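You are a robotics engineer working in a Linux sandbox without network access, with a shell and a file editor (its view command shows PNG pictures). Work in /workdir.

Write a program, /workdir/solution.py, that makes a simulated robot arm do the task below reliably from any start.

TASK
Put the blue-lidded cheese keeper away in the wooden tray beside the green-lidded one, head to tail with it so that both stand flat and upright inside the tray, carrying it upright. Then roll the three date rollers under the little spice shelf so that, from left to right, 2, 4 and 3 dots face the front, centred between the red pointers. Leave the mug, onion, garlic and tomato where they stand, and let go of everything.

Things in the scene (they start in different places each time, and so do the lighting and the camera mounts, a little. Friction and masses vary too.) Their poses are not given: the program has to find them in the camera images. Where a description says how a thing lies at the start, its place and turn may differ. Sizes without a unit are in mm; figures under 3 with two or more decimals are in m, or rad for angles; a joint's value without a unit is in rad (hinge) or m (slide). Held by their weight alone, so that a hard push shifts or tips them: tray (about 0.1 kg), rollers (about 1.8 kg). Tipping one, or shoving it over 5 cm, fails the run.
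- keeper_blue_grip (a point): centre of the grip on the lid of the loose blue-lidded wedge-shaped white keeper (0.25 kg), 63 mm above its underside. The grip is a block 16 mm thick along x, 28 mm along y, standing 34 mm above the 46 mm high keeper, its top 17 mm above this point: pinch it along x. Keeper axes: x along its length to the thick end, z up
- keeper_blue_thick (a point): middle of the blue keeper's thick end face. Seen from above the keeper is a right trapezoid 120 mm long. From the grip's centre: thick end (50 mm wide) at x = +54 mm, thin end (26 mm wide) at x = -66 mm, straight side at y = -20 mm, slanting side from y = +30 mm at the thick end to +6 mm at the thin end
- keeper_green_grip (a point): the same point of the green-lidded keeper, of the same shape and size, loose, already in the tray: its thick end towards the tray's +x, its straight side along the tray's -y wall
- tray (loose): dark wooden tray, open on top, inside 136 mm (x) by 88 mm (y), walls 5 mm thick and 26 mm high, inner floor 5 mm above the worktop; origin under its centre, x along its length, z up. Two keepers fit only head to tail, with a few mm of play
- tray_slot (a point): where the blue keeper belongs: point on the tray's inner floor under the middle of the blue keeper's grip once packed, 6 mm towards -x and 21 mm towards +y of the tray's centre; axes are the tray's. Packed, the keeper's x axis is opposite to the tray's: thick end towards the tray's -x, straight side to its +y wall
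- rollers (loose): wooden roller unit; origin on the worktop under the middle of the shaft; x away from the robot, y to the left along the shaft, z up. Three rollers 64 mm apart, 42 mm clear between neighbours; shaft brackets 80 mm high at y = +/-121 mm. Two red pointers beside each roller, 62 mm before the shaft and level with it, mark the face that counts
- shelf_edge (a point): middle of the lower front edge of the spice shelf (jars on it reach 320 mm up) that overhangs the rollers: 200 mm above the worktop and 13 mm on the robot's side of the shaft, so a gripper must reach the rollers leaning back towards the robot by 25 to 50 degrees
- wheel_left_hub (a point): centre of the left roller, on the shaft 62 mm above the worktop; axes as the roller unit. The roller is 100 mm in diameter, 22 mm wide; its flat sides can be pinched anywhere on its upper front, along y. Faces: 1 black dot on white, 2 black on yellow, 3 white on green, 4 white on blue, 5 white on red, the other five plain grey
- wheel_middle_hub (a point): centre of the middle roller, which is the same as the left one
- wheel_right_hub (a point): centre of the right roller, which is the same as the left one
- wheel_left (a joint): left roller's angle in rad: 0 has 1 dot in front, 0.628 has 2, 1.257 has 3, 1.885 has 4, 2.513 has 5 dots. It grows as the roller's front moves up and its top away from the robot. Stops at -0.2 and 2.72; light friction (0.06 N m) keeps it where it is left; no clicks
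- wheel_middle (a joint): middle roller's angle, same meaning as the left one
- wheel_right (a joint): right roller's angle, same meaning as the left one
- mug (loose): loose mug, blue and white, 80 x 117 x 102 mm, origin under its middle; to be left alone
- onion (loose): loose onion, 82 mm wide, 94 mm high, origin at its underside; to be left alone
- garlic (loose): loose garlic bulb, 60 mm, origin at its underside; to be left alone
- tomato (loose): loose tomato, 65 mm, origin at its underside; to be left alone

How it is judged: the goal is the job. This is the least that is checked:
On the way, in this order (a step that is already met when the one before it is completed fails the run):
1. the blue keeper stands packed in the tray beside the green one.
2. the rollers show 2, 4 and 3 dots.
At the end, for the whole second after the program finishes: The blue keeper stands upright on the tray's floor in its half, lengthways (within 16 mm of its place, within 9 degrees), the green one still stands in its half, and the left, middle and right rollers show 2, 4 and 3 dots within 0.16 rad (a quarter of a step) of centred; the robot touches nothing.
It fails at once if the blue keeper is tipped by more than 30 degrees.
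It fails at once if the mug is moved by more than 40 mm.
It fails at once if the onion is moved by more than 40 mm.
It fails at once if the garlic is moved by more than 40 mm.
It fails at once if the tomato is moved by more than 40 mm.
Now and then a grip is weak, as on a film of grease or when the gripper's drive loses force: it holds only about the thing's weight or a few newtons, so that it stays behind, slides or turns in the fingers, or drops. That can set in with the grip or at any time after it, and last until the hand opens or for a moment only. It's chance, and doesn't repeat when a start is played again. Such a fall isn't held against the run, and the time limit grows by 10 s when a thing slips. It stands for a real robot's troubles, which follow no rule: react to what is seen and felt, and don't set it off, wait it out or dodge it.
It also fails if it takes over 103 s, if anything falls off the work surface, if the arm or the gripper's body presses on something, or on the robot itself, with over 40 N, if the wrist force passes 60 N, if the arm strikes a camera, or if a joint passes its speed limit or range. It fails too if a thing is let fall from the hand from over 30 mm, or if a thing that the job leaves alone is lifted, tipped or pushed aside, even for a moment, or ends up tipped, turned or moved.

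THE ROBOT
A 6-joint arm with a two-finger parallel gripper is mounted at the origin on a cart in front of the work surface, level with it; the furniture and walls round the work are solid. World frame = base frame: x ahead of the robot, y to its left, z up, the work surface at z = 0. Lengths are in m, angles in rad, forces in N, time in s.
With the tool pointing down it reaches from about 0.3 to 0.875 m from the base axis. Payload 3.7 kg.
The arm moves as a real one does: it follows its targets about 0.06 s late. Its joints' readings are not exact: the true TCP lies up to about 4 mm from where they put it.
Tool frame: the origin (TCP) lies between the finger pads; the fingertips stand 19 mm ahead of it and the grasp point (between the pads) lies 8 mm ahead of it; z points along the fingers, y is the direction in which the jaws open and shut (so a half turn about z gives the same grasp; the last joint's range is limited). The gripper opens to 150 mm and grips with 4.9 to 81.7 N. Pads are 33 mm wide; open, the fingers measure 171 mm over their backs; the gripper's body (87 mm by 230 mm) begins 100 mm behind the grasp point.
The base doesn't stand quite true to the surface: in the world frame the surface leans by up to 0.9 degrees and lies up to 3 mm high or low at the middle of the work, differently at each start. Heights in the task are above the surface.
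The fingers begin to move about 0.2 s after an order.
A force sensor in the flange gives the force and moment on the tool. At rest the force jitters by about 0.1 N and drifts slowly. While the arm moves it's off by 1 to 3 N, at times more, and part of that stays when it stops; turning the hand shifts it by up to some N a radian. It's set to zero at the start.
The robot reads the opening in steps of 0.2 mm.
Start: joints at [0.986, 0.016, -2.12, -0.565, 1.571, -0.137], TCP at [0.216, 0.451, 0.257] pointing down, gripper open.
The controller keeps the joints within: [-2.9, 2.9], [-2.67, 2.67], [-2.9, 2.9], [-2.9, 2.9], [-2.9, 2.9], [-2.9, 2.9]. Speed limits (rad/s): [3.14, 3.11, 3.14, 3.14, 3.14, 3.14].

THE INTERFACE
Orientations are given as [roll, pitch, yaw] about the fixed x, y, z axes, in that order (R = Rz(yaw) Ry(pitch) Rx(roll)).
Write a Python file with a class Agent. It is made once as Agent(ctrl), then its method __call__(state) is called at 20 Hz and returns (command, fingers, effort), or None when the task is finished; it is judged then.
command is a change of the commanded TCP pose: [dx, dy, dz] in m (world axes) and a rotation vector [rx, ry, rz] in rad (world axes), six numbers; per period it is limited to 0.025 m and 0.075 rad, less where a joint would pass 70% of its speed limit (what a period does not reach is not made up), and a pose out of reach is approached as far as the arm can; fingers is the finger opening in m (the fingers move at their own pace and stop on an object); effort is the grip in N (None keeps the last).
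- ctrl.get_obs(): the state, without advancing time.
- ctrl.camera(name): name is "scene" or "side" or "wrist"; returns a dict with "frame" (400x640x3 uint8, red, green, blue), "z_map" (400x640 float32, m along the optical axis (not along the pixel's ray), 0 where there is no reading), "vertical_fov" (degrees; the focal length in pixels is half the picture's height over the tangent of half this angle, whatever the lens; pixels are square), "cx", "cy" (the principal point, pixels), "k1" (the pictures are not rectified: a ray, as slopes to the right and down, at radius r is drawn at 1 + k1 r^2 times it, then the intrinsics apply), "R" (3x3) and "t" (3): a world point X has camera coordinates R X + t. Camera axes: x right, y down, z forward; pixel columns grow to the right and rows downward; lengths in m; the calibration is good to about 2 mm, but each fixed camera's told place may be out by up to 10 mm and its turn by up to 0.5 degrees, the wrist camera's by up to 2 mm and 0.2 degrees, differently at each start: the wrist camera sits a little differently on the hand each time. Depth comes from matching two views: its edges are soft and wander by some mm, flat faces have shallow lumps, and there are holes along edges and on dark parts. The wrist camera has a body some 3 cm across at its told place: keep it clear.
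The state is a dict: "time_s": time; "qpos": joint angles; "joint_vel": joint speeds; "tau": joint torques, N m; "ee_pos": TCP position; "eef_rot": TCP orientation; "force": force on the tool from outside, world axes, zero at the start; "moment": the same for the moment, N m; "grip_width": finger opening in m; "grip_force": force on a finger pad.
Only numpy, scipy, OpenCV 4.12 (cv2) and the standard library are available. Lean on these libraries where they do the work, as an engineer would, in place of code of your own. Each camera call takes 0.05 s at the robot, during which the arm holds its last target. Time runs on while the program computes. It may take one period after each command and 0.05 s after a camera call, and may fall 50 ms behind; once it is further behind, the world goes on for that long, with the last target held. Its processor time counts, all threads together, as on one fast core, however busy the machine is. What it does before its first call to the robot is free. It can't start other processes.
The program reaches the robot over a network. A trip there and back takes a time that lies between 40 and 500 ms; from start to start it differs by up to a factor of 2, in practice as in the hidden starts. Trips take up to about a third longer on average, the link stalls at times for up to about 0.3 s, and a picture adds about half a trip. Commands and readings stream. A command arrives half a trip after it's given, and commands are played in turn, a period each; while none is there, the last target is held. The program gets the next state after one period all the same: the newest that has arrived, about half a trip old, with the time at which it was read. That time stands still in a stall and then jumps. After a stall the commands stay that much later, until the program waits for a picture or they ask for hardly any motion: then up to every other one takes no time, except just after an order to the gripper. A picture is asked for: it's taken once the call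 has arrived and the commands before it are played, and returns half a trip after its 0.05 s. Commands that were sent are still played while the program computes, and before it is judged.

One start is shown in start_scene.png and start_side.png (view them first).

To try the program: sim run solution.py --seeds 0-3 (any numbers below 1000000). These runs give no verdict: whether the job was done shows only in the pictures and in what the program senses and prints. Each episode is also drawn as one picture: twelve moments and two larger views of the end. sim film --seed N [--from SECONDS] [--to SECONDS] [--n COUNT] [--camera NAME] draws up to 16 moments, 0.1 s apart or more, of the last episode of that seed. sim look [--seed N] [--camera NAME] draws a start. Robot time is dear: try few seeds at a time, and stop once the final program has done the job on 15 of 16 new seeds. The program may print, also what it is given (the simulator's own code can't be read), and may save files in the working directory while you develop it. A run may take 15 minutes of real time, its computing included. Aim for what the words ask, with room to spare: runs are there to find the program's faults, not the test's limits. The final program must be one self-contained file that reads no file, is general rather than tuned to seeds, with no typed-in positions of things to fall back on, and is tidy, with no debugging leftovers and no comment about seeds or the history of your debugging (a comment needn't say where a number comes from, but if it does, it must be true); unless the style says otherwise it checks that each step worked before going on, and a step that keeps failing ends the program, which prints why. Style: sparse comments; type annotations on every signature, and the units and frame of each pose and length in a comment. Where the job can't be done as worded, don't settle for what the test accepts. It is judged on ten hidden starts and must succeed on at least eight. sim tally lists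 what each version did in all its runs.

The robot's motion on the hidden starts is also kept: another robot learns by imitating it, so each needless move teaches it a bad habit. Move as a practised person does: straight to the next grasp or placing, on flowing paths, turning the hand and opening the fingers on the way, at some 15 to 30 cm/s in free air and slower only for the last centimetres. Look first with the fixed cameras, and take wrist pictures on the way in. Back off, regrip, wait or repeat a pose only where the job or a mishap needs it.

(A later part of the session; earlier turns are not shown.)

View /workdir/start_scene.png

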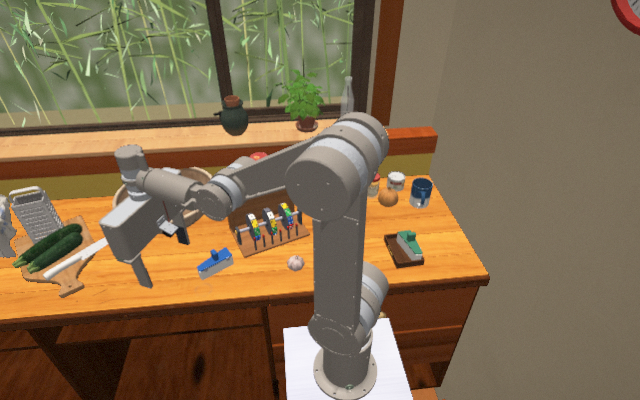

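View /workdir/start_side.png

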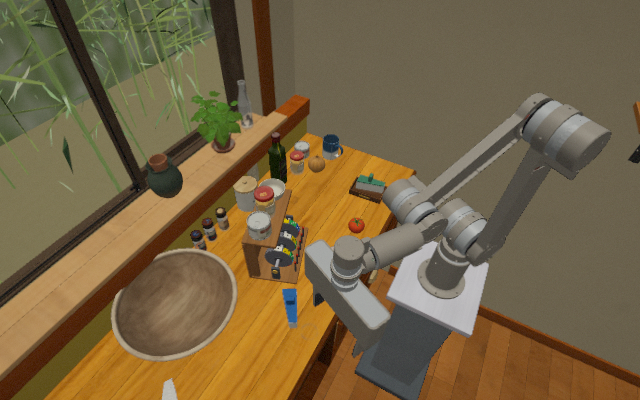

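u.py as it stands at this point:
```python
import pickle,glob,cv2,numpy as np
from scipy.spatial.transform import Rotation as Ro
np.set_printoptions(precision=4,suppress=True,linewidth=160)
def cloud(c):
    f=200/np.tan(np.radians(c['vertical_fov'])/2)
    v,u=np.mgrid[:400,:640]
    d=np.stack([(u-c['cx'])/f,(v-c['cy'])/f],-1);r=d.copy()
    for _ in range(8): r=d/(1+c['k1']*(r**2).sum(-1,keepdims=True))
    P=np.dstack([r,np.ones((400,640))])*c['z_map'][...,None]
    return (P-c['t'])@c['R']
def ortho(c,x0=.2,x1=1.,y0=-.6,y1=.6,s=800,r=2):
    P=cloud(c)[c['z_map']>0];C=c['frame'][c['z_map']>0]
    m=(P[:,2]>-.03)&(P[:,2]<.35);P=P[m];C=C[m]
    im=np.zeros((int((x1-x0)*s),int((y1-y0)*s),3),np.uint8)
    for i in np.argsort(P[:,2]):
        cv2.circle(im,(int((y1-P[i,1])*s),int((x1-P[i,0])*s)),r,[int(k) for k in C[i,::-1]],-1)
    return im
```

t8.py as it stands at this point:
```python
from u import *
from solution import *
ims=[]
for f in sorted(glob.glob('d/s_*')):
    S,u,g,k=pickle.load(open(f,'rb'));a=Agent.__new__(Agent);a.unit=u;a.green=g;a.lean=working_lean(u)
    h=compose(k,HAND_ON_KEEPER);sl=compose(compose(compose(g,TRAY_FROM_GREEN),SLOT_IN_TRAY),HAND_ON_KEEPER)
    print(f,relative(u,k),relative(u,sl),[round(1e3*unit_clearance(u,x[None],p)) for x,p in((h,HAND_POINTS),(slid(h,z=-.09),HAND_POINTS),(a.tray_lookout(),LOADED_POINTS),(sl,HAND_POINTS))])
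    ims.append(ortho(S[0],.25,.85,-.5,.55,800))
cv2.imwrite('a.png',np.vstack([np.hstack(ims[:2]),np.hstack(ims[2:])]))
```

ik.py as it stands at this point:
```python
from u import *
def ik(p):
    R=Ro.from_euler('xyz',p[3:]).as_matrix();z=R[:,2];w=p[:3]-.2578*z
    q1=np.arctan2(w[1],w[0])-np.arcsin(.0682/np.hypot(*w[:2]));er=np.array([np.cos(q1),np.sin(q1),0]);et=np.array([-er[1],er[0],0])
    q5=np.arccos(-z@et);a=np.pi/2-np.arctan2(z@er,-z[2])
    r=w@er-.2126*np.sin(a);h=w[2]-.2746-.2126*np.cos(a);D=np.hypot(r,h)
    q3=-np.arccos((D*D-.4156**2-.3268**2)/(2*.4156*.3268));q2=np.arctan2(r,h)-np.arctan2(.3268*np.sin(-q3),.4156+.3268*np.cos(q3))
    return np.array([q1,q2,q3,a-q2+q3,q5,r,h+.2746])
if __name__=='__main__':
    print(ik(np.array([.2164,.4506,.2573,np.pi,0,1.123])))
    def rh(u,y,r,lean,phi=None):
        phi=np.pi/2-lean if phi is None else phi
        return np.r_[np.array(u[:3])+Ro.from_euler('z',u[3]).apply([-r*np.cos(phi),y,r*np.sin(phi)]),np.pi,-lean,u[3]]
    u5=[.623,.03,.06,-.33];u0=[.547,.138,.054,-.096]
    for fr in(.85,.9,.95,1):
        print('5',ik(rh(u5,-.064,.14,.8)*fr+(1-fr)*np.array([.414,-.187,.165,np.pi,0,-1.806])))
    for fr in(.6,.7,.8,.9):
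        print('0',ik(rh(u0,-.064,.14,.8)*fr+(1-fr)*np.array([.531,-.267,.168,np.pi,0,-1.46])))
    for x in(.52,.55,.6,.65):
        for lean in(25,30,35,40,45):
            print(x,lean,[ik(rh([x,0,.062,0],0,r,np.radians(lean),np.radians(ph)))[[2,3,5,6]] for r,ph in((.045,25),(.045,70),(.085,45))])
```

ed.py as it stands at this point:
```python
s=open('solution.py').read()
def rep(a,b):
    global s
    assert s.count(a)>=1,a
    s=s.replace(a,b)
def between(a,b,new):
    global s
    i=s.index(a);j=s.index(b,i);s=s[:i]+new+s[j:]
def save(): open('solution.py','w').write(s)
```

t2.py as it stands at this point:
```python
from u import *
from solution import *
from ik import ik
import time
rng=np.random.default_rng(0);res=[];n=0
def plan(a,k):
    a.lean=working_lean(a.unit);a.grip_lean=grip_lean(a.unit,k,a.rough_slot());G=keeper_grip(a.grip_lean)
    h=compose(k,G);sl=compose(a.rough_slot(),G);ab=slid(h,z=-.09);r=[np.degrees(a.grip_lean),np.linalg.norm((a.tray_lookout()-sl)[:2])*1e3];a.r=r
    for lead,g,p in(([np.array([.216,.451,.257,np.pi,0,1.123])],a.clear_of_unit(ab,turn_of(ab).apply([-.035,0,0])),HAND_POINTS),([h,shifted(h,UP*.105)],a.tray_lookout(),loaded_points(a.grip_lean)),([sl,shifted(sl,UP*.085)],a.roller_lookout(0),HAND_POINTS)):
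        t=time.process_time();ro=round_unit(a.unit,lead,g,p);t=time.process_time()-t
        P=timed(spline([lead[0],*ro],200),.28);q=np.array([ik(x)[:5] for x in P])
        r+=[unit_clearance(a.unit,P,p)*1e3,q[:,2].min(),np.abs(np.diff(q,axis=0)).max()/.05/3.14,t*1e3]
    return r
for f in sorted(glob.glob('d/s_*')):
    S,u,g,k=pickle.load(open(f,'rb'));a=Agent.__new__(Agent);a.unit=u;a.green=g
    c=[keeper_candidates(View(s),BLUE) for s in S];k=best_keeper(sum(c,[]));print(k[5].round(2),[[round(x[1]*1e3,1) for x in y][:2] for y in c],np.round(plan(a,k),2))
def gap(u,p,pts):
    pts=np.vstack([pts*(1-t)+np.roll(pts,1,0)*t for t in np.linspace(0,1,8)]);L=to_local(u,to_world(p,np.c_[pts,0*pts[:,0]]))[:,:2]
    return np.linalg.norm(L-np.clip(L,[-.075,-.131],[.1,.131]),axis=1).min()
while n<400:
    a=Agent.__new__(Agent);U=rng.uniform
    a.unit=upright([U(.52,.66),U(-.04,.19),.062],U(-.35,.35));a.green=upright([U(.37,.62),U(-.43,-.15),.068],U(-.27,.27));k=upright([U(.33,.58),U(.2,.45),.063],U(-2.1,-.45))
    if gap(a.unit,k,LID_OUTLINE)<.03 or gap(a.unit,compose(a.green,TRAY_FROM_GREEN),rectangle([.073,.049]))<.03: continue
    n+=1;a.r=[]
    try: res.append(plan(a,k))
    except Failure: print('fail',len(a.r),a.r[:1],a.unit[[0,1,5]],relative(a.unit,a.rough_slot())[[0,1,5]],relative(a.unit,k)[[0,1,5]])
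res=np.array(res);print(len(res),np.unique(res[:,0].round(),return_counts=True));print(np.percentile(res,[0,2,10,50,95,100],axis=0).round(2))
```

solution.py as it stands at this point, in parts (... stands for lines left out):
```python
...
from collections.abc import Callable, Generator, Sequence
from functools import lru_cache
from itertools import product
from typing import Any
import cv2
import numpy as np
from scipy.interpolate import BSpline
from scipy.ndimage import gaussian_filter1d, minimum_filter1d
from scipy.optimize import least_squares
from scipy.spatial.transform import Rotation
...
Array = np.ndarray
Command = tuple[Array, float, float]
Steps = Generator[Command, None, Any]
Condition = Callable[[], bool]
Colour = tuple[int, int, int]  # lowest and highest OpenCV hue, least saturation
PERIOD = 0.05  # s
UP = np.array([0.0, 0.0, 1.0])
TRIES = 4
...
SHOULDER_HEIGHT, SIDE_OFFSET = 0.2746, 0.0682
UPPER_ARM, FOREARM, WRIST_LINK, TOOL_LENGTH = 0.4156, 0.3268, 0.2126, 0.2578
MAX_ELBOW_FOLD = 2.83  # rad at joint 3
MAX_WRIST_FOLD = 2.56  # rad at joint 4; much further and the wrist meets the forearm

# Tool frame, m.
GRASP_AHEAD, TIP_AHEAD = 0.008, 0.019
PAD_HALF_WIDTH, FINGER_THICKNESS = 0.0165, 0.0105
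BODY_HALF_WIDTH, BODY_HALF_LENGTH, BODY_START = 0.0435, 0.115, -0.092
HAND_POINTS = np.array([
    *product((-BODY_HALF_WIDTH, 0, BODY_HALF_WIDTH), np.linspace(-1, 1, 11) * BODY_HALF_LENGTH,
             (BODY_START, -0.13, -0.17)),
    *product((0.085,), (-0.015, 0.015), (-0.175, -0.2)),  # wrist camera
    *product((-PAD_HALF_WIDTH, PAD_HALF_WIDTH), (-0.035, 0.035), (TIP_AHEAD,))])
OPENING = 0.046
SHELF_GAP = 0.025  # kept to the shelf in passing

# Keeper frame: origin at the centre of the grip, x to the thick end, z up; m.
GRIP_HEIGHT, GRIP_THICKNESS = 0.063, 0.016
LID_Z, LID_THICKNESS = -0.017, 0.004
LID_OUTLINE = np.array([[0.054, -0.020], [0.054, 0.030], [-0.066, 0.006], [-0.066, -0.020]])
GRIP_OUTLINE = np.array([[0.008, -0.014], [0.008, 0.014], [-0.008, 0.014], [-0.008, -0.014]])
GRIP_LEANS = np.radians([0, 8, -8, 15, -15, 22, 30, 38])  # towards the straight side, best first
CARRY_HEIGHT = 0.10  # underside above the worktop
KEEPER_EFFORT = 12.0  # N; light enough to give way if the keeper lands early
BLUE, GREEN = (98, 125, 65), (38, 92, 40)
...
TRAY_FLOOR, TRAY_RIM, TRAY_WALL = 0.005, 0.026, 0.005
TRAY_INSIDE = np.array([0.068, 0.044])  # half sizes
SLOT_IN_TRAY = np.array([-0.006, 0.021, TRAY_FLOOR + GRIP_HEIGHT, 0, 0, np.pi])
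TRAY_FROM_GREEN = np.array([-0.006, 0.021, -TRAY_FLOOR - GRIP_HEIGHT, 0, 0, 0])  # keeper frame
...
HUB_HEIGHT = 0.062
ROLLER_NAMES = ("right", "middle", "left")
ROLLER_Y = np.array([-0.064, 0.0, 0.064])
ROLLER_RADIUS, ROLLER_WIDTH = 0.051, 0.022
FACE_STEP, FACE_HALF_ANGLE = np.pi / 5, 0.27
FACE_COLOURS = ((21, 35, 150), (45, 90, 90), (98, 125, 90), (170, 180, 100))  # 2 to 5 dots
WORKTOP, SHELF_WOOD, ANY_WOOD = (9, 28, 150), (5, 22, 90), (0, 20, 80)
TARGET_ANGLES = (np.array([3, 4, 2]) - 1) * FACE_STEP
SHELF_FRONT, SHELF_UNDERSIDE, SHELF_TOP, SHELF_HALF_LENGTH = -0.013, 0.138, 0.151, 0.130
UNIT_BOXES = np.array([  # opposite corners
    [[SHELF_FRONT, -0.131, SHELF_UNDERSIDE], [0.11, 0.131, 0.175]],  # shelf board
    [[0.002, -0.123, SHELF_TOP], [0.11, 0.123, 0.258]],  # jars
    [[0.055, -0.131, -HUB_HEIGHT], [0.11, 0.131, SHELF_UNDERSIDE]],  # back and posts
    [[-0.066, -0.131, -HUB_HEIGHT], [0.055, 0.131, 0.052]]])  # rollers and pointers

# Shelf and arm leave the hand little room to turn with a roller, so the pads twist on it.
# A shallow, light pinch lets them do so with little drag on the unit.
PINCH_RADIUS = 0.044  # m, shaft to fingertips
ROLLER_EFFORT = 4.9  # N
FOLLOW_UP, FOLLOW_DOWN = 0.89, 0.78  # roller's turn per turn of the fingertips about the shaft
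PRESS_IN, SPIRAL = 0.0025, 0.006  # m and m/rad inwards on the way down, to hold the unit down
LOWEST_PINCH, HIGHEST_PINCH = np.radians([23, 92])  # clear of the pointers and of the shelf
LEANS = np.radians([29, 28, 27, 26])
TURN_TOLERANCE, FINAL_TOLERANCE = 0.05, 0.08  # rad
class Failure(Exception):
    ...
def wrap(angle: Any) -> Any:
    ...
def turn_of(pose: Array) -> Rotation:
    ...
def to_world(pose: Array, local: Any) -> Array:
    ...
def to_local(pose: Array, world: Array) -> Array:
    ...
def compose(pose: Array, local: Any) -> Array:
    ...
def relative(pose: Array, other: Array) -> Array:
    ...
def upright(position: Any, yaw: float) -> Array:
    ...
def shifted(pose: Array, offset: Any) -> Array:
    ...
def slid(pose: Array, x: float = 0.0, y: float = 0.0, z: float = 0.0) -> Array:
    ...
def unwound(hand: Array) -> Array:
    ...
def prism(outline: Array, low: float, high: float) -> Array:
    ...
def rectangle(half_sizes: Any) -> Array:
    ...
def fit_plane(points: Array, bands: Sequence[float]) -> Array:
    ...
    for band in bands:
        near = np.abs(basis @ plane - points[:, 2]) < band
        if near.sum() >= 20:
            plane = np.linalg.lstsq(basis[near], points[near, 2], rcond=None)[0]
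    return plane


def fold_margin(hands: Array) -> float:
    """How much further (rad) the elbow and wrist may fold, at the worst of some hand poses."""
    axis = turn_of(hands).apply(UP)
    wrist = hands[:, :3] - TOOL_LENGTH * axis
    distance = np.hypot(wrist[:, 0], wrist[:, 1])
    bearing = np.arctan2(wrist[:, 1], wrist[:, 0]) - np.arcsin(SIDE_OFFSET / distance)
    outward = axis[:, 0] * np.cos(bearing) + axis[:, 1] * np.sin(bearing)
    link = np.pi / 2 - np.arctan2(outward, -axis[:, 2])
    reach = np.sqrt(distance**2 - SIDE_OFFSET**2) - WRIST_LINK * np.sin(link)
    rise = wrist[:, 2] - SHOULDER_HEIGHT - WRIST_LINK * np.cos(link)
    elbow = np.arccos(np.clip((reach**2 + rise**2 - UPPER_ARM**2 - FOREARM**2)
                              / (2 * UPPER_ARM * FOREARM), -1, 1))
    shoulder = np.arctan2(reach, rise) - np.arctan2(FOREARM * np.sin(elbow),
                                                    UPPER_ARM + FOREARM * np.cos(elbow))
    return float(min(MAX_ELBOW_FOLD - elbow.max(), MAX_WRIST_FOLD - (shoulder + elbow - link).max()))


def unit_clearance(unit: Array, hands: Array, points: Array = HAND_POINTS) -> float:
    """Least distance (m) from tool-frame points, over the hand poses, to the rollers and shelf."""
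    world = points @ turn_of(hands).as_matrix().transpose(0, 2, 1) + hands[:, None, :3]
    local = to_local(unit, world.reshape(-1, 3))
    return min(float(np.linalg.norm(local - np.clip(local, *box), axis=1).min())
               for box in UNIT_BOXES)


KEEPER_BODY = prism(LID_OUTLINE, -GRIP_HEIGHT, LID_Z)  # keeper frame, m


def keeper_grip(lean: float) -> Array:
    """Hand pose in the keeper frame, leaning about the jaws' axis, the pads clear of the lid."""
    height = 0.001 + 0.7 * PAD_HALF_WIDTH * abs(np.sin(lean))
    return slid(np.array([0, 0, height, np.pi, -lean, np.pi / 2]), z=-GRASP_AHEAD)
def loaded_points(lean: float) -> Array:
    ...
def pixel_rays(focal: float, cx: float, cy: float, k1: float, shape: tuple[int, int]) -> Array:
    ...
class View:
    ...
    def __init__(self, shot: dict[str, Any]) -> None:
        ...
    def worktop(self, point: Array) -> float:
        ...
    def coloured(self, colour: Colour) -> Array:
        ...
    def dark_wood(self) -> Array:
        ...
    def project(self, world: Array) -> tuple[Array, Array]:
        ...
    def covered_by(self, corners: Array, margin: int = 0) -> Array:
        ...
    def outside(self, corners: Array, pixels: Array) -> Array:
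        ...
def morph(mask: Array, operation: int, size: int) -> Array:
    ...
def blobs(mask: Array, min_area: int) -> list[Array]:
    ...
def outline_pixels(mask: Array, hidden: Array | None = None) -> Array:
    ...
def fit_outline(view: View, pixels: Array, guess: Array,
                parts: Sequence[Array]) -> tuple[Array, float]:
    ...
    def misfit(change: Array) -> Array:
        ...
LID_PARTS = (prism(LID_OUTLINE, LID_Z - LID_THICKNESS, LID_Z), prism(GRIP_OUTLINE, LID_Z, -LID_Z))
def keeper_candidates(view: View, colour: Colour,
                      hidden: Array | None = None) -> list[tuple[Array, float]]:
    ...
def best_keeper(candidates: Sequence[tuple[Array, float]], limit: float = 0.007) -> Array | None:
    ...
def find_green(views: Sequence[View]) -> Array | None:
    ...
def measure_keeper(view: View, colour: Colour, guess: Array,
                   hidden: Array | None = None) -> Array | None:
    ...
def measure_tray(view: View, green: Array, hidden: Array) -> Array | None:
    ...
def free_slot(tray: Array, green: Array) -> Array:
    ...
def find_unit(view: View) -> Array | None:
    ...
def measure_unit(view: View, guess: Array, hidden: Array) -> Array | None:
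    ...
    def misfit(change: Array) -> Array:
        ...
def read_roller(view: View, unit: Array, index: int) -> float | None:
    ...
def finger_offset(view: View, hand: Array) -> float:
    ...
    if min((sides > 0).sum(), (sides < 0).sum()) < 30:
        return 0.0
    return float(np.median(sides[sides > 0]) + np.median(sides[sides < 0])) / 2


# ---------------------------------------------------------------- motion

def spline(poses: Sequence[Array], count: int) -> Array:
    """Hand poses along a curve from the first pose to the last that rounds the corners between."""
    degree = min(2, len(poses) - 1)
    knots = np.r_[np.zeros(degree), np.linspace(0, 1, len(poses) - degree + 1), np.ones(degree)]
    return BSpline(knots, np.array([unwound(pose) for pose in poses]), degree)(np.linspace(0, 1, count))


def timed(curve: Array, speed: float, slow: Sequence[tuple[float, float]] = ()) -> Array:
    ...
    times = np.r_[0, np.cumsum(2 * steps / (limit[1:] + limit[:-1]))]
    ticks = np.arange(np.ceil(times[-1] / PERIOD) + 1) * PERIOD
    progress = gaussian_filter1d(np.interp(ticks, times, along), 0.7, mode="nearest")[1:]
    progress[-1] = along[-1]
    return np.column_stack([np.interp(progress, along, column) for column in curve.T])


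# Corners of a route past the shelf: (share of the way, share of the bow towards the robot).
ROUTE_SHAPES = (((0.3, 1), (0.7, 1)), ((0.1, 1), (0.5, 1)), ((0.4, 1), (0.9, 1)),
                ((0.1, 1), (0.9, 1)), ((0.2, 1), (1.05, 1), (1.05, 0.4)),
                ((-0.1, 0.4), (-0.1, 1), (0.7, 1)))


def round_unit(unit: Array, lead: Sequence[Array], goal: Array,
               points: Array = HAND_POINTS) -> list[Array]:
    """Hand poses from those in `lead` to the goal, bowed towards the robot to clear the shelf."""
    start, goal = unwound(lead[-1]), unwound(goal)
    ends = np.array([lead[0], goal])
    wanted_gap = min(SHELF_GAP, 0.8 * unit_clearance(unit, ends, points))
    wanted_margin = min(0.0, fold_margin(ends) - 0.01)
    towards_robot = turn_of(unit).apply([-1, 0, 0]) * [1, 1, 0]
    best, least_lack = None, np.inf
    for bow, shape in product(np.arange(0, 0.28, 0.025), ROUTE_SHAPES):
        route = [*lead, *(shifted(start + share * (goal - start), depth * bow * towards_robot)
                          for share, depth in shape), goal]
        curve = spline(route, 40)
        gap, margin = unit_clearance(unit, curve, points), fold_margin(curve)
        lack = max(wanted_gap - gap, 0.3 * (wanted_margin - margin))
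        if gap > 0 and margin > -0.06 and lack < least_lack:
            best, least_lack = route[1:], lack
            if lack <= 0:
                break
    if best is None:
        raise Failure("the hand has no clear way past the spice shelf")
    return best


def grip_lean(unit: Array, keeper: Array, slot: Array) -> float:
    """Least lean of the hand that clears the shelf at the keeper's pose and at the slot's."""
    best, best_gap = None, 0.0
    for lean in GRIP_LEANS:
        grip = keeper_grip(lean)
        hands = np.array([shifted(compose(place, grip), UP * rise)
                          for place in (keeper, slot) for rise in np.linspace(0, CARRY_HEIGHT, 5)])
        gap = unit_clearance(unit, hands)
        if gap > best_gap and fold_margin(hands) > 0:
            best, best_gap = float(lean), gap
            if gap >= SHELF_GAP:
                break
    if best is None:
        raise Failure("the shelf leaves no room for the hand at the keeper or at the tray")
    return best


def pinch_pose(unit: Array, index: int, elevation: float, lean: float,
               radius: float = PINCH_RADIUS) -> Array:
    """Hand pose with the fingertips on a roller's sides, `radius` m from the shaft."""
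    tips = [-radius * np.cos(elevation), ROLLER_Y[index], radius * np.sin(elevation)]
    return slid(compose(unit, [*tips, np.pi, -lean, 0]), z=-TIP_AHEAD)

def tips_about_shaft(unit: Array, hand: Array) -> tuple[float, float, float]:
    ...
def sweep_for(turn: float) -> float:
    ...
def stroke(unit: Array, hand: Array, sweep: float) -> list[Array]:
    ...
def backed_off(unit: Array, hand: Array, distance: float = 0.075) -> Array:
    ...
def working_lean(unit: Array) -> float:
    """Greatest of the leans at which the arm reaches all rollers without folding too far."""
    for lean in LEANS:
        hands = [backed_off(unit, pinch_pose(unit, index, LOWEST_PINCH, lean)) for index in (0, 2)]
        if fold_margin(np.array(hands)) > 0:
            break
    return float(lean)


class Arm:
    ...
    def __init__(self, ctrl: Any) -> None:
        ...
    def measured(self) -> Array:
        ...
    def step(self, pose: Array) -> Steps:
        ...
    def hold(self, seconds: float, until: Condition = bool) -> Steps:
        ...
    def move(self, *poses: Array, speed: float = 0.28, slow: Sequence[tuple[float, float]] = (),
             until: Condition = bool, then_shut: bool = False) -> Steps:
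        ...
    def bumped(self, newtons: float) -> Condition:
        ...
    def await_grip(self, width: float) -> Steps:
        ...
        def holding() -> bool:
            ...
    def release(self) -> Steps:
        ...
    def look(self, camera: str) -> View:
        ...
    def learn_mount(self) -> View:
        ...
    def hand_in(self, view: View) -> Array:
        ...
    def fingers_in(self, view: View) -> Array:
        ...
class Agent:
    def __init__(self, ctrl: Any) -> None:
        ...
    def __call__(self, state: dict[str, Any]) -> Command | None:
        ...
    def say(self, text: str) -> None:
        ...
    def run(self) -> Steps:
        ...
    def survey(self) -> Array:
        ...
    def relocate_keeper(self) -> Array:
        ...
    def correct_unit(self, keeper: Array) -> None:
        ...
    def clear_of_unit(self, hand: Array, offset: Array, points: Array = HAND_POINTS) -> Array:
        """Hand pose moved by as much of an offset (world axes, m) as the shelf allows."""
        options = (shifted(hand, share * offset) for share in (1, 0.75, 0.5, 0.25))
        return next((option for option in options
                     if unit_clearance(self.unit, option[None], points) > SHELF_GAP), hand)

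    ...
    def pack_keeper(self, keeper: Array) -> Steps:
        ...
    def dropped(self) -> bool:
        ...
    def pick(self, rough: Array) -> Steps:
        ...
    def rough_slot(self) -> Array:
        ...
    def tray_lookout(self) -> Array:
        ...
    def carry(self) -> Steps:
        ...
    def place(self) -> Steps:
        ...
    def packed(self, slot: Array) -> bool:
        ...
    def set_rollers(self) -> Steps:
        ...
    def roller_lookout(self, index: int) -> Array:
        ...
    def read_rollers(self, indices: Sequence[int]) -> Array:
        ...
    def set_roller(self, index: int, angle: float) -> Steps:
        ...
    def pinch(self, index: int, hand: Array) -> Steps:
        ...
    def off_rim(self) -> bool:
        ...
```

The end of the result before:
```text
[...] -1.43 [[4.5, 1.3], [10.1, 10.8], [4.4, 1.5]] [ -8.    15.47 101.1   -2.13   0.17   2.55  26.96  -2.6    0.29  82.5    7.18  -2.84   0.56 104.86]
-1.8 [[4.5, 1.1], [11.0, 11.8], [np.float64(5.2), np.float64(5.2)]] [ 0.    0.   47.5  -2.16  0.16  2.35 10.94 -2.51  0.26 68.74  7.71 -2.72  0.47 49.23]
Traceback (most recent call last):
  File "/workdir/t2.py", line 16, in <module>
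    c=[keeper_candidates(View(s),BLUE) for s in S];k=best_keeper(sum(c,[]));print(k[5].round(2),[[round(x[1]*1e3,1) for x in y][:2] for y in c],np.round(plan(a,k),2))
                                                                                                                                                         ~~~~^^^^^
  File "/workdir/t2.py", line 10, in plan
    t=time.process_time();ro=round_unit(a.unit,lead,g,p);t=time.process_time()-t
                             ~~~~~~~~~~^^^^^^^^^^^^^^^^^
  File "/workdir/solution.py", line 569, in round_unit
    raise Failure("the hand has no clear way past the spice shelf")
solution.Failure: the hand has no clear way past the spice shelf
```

```bash
cd /workdir; cat > t8.py <<'E'
from u import *
from solution import *
S,u,g,k=pickle.load(open('d/s_48424.pkl','rb'));a=Agent.__new__(Agent);a.unit=u;a.green=g
for lean in GRIP_LEANS:
    G=keeper_grip(lean);h=compose(k,G);ab=slid(h,z=-.09)
    print(np.degrees(lean).round(),[round(1e3*unit_clearance(u,shifted(h,UP*r)[None])) for r in(0,.025,.05,.1)],round(fold_margin(h[None]),2),round(fold_margin(ab[None]),2),round(fold_margin(slid(ab,x=-.035)[None]),2),round(1e3*unit_clearance(u,h[None],loaded_points(lean))))
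E
python3 t8.py
```

```text
0.0 [0, 0, 0, 0] 0.5 0.58 0.49 0
8.0 [0, 0, 0, 6] 0.38 0.41 0.31 0
-8.0 [0, 0, 0, 0] 0.63 0.76 0.67 0
15.0 [14, 7, 4, 19] 0.3 0.27 0.17 14
-15.0 [0, 0, 0, 0] 0.76 0.93 0.84 0
22.0 [32, 18, 18, 33] 0.25 0.15 0.04 32
30.0 [41, 33, 33, 48] -0.07 0.02 -0.32 35
38.0 [42, 48, 48, 59] -0.37 -0.55 -0.86 35
```

```bash
cd /workdir; cat >> t8.py <<'E'
from ik import ik
a.grip_lean=GRIP_LEANS[5];h=unwound(compose(k,keeper_grip(a.grip_lean)));l=shifted(h,UP*.105);goal=unwound(a.tray_lookout());p=loaded_points(a.grip_lean)
for shape in(((.3,1,.3),(.7,1,.7)),((.1,1,.1),(.5,1,.5)),((.1,1,.1),(.5,1,1)),((.1,1,.4),(.6,1,1)),((0,1,.5),(.6,1,1)),((.1,1,0),(.7,1,0)),((.1,.6,0),(.7,1,.2))):
  print(shape)
  for bow in(.05,.08,.11,.14,.17):
    c=spline([h,l,*(shifted(l+np.repeat([s,t],3)*(goal-l),[-bow*d,0,0]) for s,d,t in shape),goal],40)
    q=np.array([ik(x) for x in c]);print('  ',bow,round(1e3*unit_clearance(u,c,p)),round(fold_margin(c),2),q[:,2:4].min(0))
E
python3 t8.py | tail -42
```

```text
((0.3, 1, 0.3), (0.7, 1, 0.7))
   0.05 0 0.08 [-2.7527 -2.2614]
   0.08 0 -0.01 [-2.8401 -2.2614]
   0.11 0 -0.11 [-2.9362 -2.2614]
   0.14 0 -0.23 [-3.0625 -2.3704]
   0.17 0 -0.31 [nan nan]
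((0.1, 1, 0.1), (0.5, 1, 0.5))
   0.05 0 0.06 [-2.768  -2.2614]
   0.08 0 -0.03 [-2.8594 -2.2614]
   0.11 0 -0.13 [-2.9588 -2.2614]
   0.14 0 -0.29 [-3.1184 -2.5803]
   0.17 0 -0.31 [nan nan]
((0.1, 1, 0.1), (0.5, 1, 1))
   0.05 0 0.11 [-2.7242 -2.2614]
   0.08 0 0.03 [-2.8033 -2.2614]
   0.11 0 -0.05 [-2.8835 -2.2614]
   0.14 0 -0.14 [-2.968  -2.2614]
   0.17 0 -0.24 [-3.069  -2.2614]
((0.1, 1, 0.4), (0.6, 1, 1))
   0.05 0 0.17 [-2.6605 -2.2614]
   0.08 0 0.1 [-2.7347 -2.2614]
   0.11 0 0.02 [-2.8081 -2.2614]
   0.14 0 -0.05 [-2.8791 -2.2614]
   0.17 0 -0.11 [-2.9447 -2.2614]
((0, 1, 0.5), (0.6, 1, 1))
   0.05 0 0.23 [-2.6023 -2.2614]
   0.08 0 0.15 [-2.6773 -2.2614]
   0.11 0 0.08 [-2.7503 -2.2614]
   0.14 0 0.01 [-2.8191 -2.2614]
   0.17 0 -0.05 [-2.8829 -2.2614]
((0.1, 1, 0), (0.7, 1, 0))
   0.05 0 0.03 [-2.7998 -2.2614]
   0.08 0 -0.07 [-2.8956 -2.2614]
   0.11 0 -0.18 [-3.0074 -2.2705]
   0.14 0 -0.31 [nan nan]
   0.17 0 -0.31 [nan nan]
((0.1, 0.6, 0), (0.7, 1, 0.2))
   0.05 0 0.07 [-2.7635 -2.2614]
   0.08 0 -0.01 [-2.8388 -2.2614]
   0.11 0 -0.09 [-2.9195 -2.2614]
   0.14 0 -0.18 [-3.0144 -2.2956]
   0.17 3 -0.31 [nan nan]
/workdir/ik.py:7: RuntimeWarning: invalid value encountered in arccos
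  q3=-np.arccos((D*D-.4156**2-.3268**2)/(2*.4156*.3268));q2=np.arctan2(r,h)-np.arctan2(.3268*np.sin(-q3),.4156+.3268*np.cos(q3))
```

```bash
cd /workdir; python3 - <<'E'
from ed import *
rep("""    [[-0.066, -0.131, -HUB_HEIGHT], [0.055, 0.131, 0.052]]])  # rollers and pointers""","""    [[-0.052, -0.076, -HUB_HEIGHT], [0.055, 0.076, 0.052]],  # rollers
    [[-0.066, -0.131, -HUB_HEIGHT], [0.055, 0.131, 0.018]]])  # pointers and brackets""")
rep("""    *product((-BODY_HALF_WIDTH, 0, BODY_HALF_WIDTH), np.linspace(-1, 1, 11) * BODY_HALF_LENGTH,
             (BODY_START, -0.13, -0.17)),
""","""    *product((-BODY_HALF_WIDTH, BODY_HALF_WIDTH), np.linspace(-1, 1, 9) * BODY_HALF_LENGTH,
             (BODY_START, -0.13, -0.17)),
    *product((-0.015, 0.015), (-BODY_HALF_LENGTH, BODY_HALF_LENGTH), (BODY_START, -0.13, -0.17)),
""")
rep('''def fold_margin(hands: Array) -> float:
    """How much further (rad) the elbow and wrist may fold, at the worst of some hand poses."""''','''def fold_margins(hands: Array) -> Array:
    """How much further (rad) the elbow and wrist may fold at each of some hand poses."""''')
rep("    return float(min(MAX_ELBOW_FOLD - elbow.max(), MAX_WRIST_FOLD - (shoulder + elbow - link).max()))","    return np.minimum(MAX_ELBOW_FOLD - elbow, MAX_WRIST_FOLD - (shoulder + elbow - link))")
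between("def unit_clearance","KEEPER_BODY = ",'''def unit_gaps(unit: Array, hands: Array, points: Array = HAND_POINTS) -> Array:
    """Signed distance (m) from tool-frame points to the rollers and shelf, at each hand pose."""
    world = turn_of(hands).as_matrix() @ points.T + hands[:, :3, None]
    local = turn_of(unit).as_matrix().T @ (world - unit[:3, None])
    low, high = UNIT_BOXES.transpose(1, 0, 2)[:, :, None, :, None]
    beyond = np.maximum(low - local, local - high)
    distances = np.linalg.norm(np.maximum(beyond, 0), axis=2) + np.minimum(beyond.max(2), 0)
    return distances.min((0, 2))


''')
between("# Corners of a route past","def grip_lean",'''def round_unit(unit: Array, lead: Sequence[Array], goal: Array,
               points: Array = HAND_POINTS) -> list[Array]:
    """Hand poses that continue those in `lead` to the goal, passing in front of the shelf.

    Three corners are moved off the straight line just enough to keep the tool-frame points (m)
    clear of the shelf and the arm from folding too far.
    """
    lead, goal = np.array([unwound(pose) for pose in lead]), unwound(goal)
    ends = np.array([lead[0], goal])
    straight = lead[-1] + np.outer([0.2, 0.5, 0.8], goal - lead[-1])
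    weights = spline_weights(len(lead) + 4, 32)
    from_ends = np.linalg.norm((weights @ np.vstack([lead, straight, goal]))[:, None, :2]
                               - ends[:, :2], axis=2)
    wanted_gaps = np.minimum(SHELF_GAP, (0.8 * unit_gaps(unit, ends, points) + 0.1 * from_ends).min(1))
    wanted_margin = min(0.02, fold_margins(ends).min())

    def route_of(change: Array) -> Array:
        offsets = change.reshape(3, 4)  # x, y, z in m, and a share of the turn
        corners = straight + np.c_[offsets[:, :3], np.outer(offsets[:, 3], (goal - lead[-1])[3:])]
        return np.vstack([lead, corners, goal])

    def faults(change: Array) -> Array:
        curve = weights @ route_of(change)
        offsets = np.pad(change.reshape(3, 4), ((1, 1), (0, 0))) * [1, 1, 3, 0.2]
        return np.r_[25 * np.maximum(wanted_gaps - unit_gaps(unit, curve, points), 0),
                     8 * np.maximum(wanted_margin - fold_margins(curve), 0),
                     np.diff(offsets, axis=0).ravel()]

    if faults(np.zeros(12)).max() == 0:
        return list(route_of(np.zeros(12))[1:])
    front = np.maximum(to_local(unit, straight[:, :3])[:, 0] + 0.15, 0)
    guess = np.c_[np.outer(front, turn_of(unit).apply([-1, 0, 0])[:2]), np.full((3, 2), 0.005)]
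    bounds = np.tile([[-0.4, -0.4, 0, -0.5], [0.4, 0.4, 0.12, 0.6]], 3)
    route = route_of(least_squares(faults, guess.ravel(), bounds=bounds, ftol=0.01, max_nfev=25,
                                   x_scale=np.tile([1, 1, 1, 5], 3)).x)
    curve = spline(route, 80)
    if unit_gaps(unit, curve, points).min() <= 0 or fold_margins(curve).min() < -0.06:
        raise Failure("the hand has no clear way past the spice shelf")
    return list(route[1:])


''')
between("def spline(","def timed",'''def spline_weights(corners: int, count: int) -> Array:
    """Weights that blend the corners of a route into evenly spaced samples of a smooth curve."""
    degree = min(2, corners - 1)
    knots = np.r_[np.zeros(degree), np.linspace(0, 1, corners - degree + 1), np.ones(degree)]
    return BSpline(knots, np.eye(corners), degree)(np.linspace(0, 1, count))


def spline(poses: Sequence[Array], count: int) -> Array:
    """Hand poses along a curve from the first pose to the last that rounds the corners between."""
    return spline_weights(len(poses), count) @ np.array([unwound(pose) for pose in poses])


''')
rep("gap = unit_clearance(unit, hands)","gap = unit_gaps(unit, hands).min()")
rep("fold_margin(hands) > 0","fold_margins(hands).min() > 0")
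rep("fold_margin(np.array(hands)) > 0","fold_margins(np.array(hands)).min() > 0")
rep("unit_clearance(self.unit, option[None], points) > SHELF_GAP","unit_gaps(self.unit, option[None], points)[0] > SHELF_GAP")
save()
E
grep -n "unit_clearance\|fold_margin(" solution.py
sed -i 's/unit_clearance(a.unit,P,p)\*1e3/unit_gaps(a.unit,P,p).min()*1e3/; s/,t\*1e3\]/,t*1e3,(P[:,2].max()-max(g[2],lead[-1][2]))*1e3]/' t2.py; OMP_NUM_THREADS=1 python3 t2.py
```

```text
-1.73 [[5.0, 1.3], [10.0, 11.0], [6.1, 1.8]] [ 22.    85.4   93.33  -2.32   0.32   1.57  -0.61  21.95  -2.73   0.26 108.27  20.08  25.7   -2.79   0.34 104.46   1.24]
-1.43 [[4.5, 1.3], [10.1, 10.8], [4.4, 1.5]] [ -8.    15.47 101.1   -2.13   0.17   1.62  -0.46  24.53  -2.52   0.26 127.61   1.24  24.44  -2.81   0.52 125.46  -0.46]
-1.8 [[4.5, 1.1], [11.0, 11.8], [np.float64(5.2), np.float64(5.2)]] [  0.     0.    47.67  -2.16   0.16   1.92  -0.52  10.93  -2.45   0.23 152.25   0.47   6.74  -2.7    0.48 146.39  11.02]
-1.42 [[3.1, 1.9], [10.7, 10.0], [4.8, 2.4]] [ 22.    42.7   74.07  -2.79   0.56   1.41  -0.6   15.22  -2.81   0.41 102.11  16.95  24.47  -2.77   0.34 104.29  -0.45]
fail 0 [] [ 0.5314  0.0655 -0.1328] [-0.1273 -0.3278 -3.0774] [-0.0097  0.2187 -0.8738]
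fail 0 [] [ 0.5475  0.1156 -0.3114] [ 0.0427 -0.2892 -2.7943] [-0.0415  0.2305 -1.0949]
fail 0 [] [0.5327 0.0435 0.2854] [-0.1553 -0.1755  2.7433] [-0.0367  0.2206 -0.9311]
fail 0 [] [0.5344 0.0722 0.2638] [-0.0252 -0.371   2.8221] [ 0.0187  0.2268 -0.8698]
fail 0 [] [0.5769 0.113  0.1441] [-0.0949 -0.2613 -3.0497] [-0.0346  0.2226 -1.0121]
fail 0 [] [ 0.5329 -0.0003  0.0349] [-0.126  -0.2944 -2.9077] [ 0.0445  0.2205 -1.0427]
fail 0 [] [0.5848 0.1209 0.2877] [-0.1712 -0.1981  2.7166] [ 0.0257  0.2355 -1.8044]
393 (array([-15.,  -8.,   0.,   8.,  15.,  22.,  30.,  38.]), array([  8,   7, 366,   4,   2,   4,   1,   1]))
[[-15.     0.    13.68  -2.78   0.08   0.84  -1.01   5.36  -2.81   0.18   0.92  -0.59  21.63  -2.85   0.23   0.94  -0.77]
 [ -9.12  11.25  26.36  -2.6    0.09   0.95  -0.84   9.98  -2.69   0.21   1.07  -0.58  22.65  -2.81   0.26   1.11  -0.28]
 [  0.    24.76  55.99  -2.49   0.11   1.23  -0.71  15.27  -2.63   0.22   1.37  -0.56  23.34  -2.8    0.28   1.41  -0.21]
 [  0.    45.   140.3   -2.23   0.16   1.54  -0.54  23.38  -2.51   0.28  77.9   -0.27  24.77  -2.62   0.36  95.56   1.34]
 [  0.    45.   262.8   -2.12   0.21   2.23  -0.44  94.97  -2.32   0.45 185.71   3.4   30.48  -2.42   0.51 194.33   9.69]
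 [ 38.    85.4  326.74  -2.12   0.65 227.95  -0.39 184.88  -2.09   0.53 244.31  68.17  31.24  -2.34   0.63 249.4   14.48]]
```

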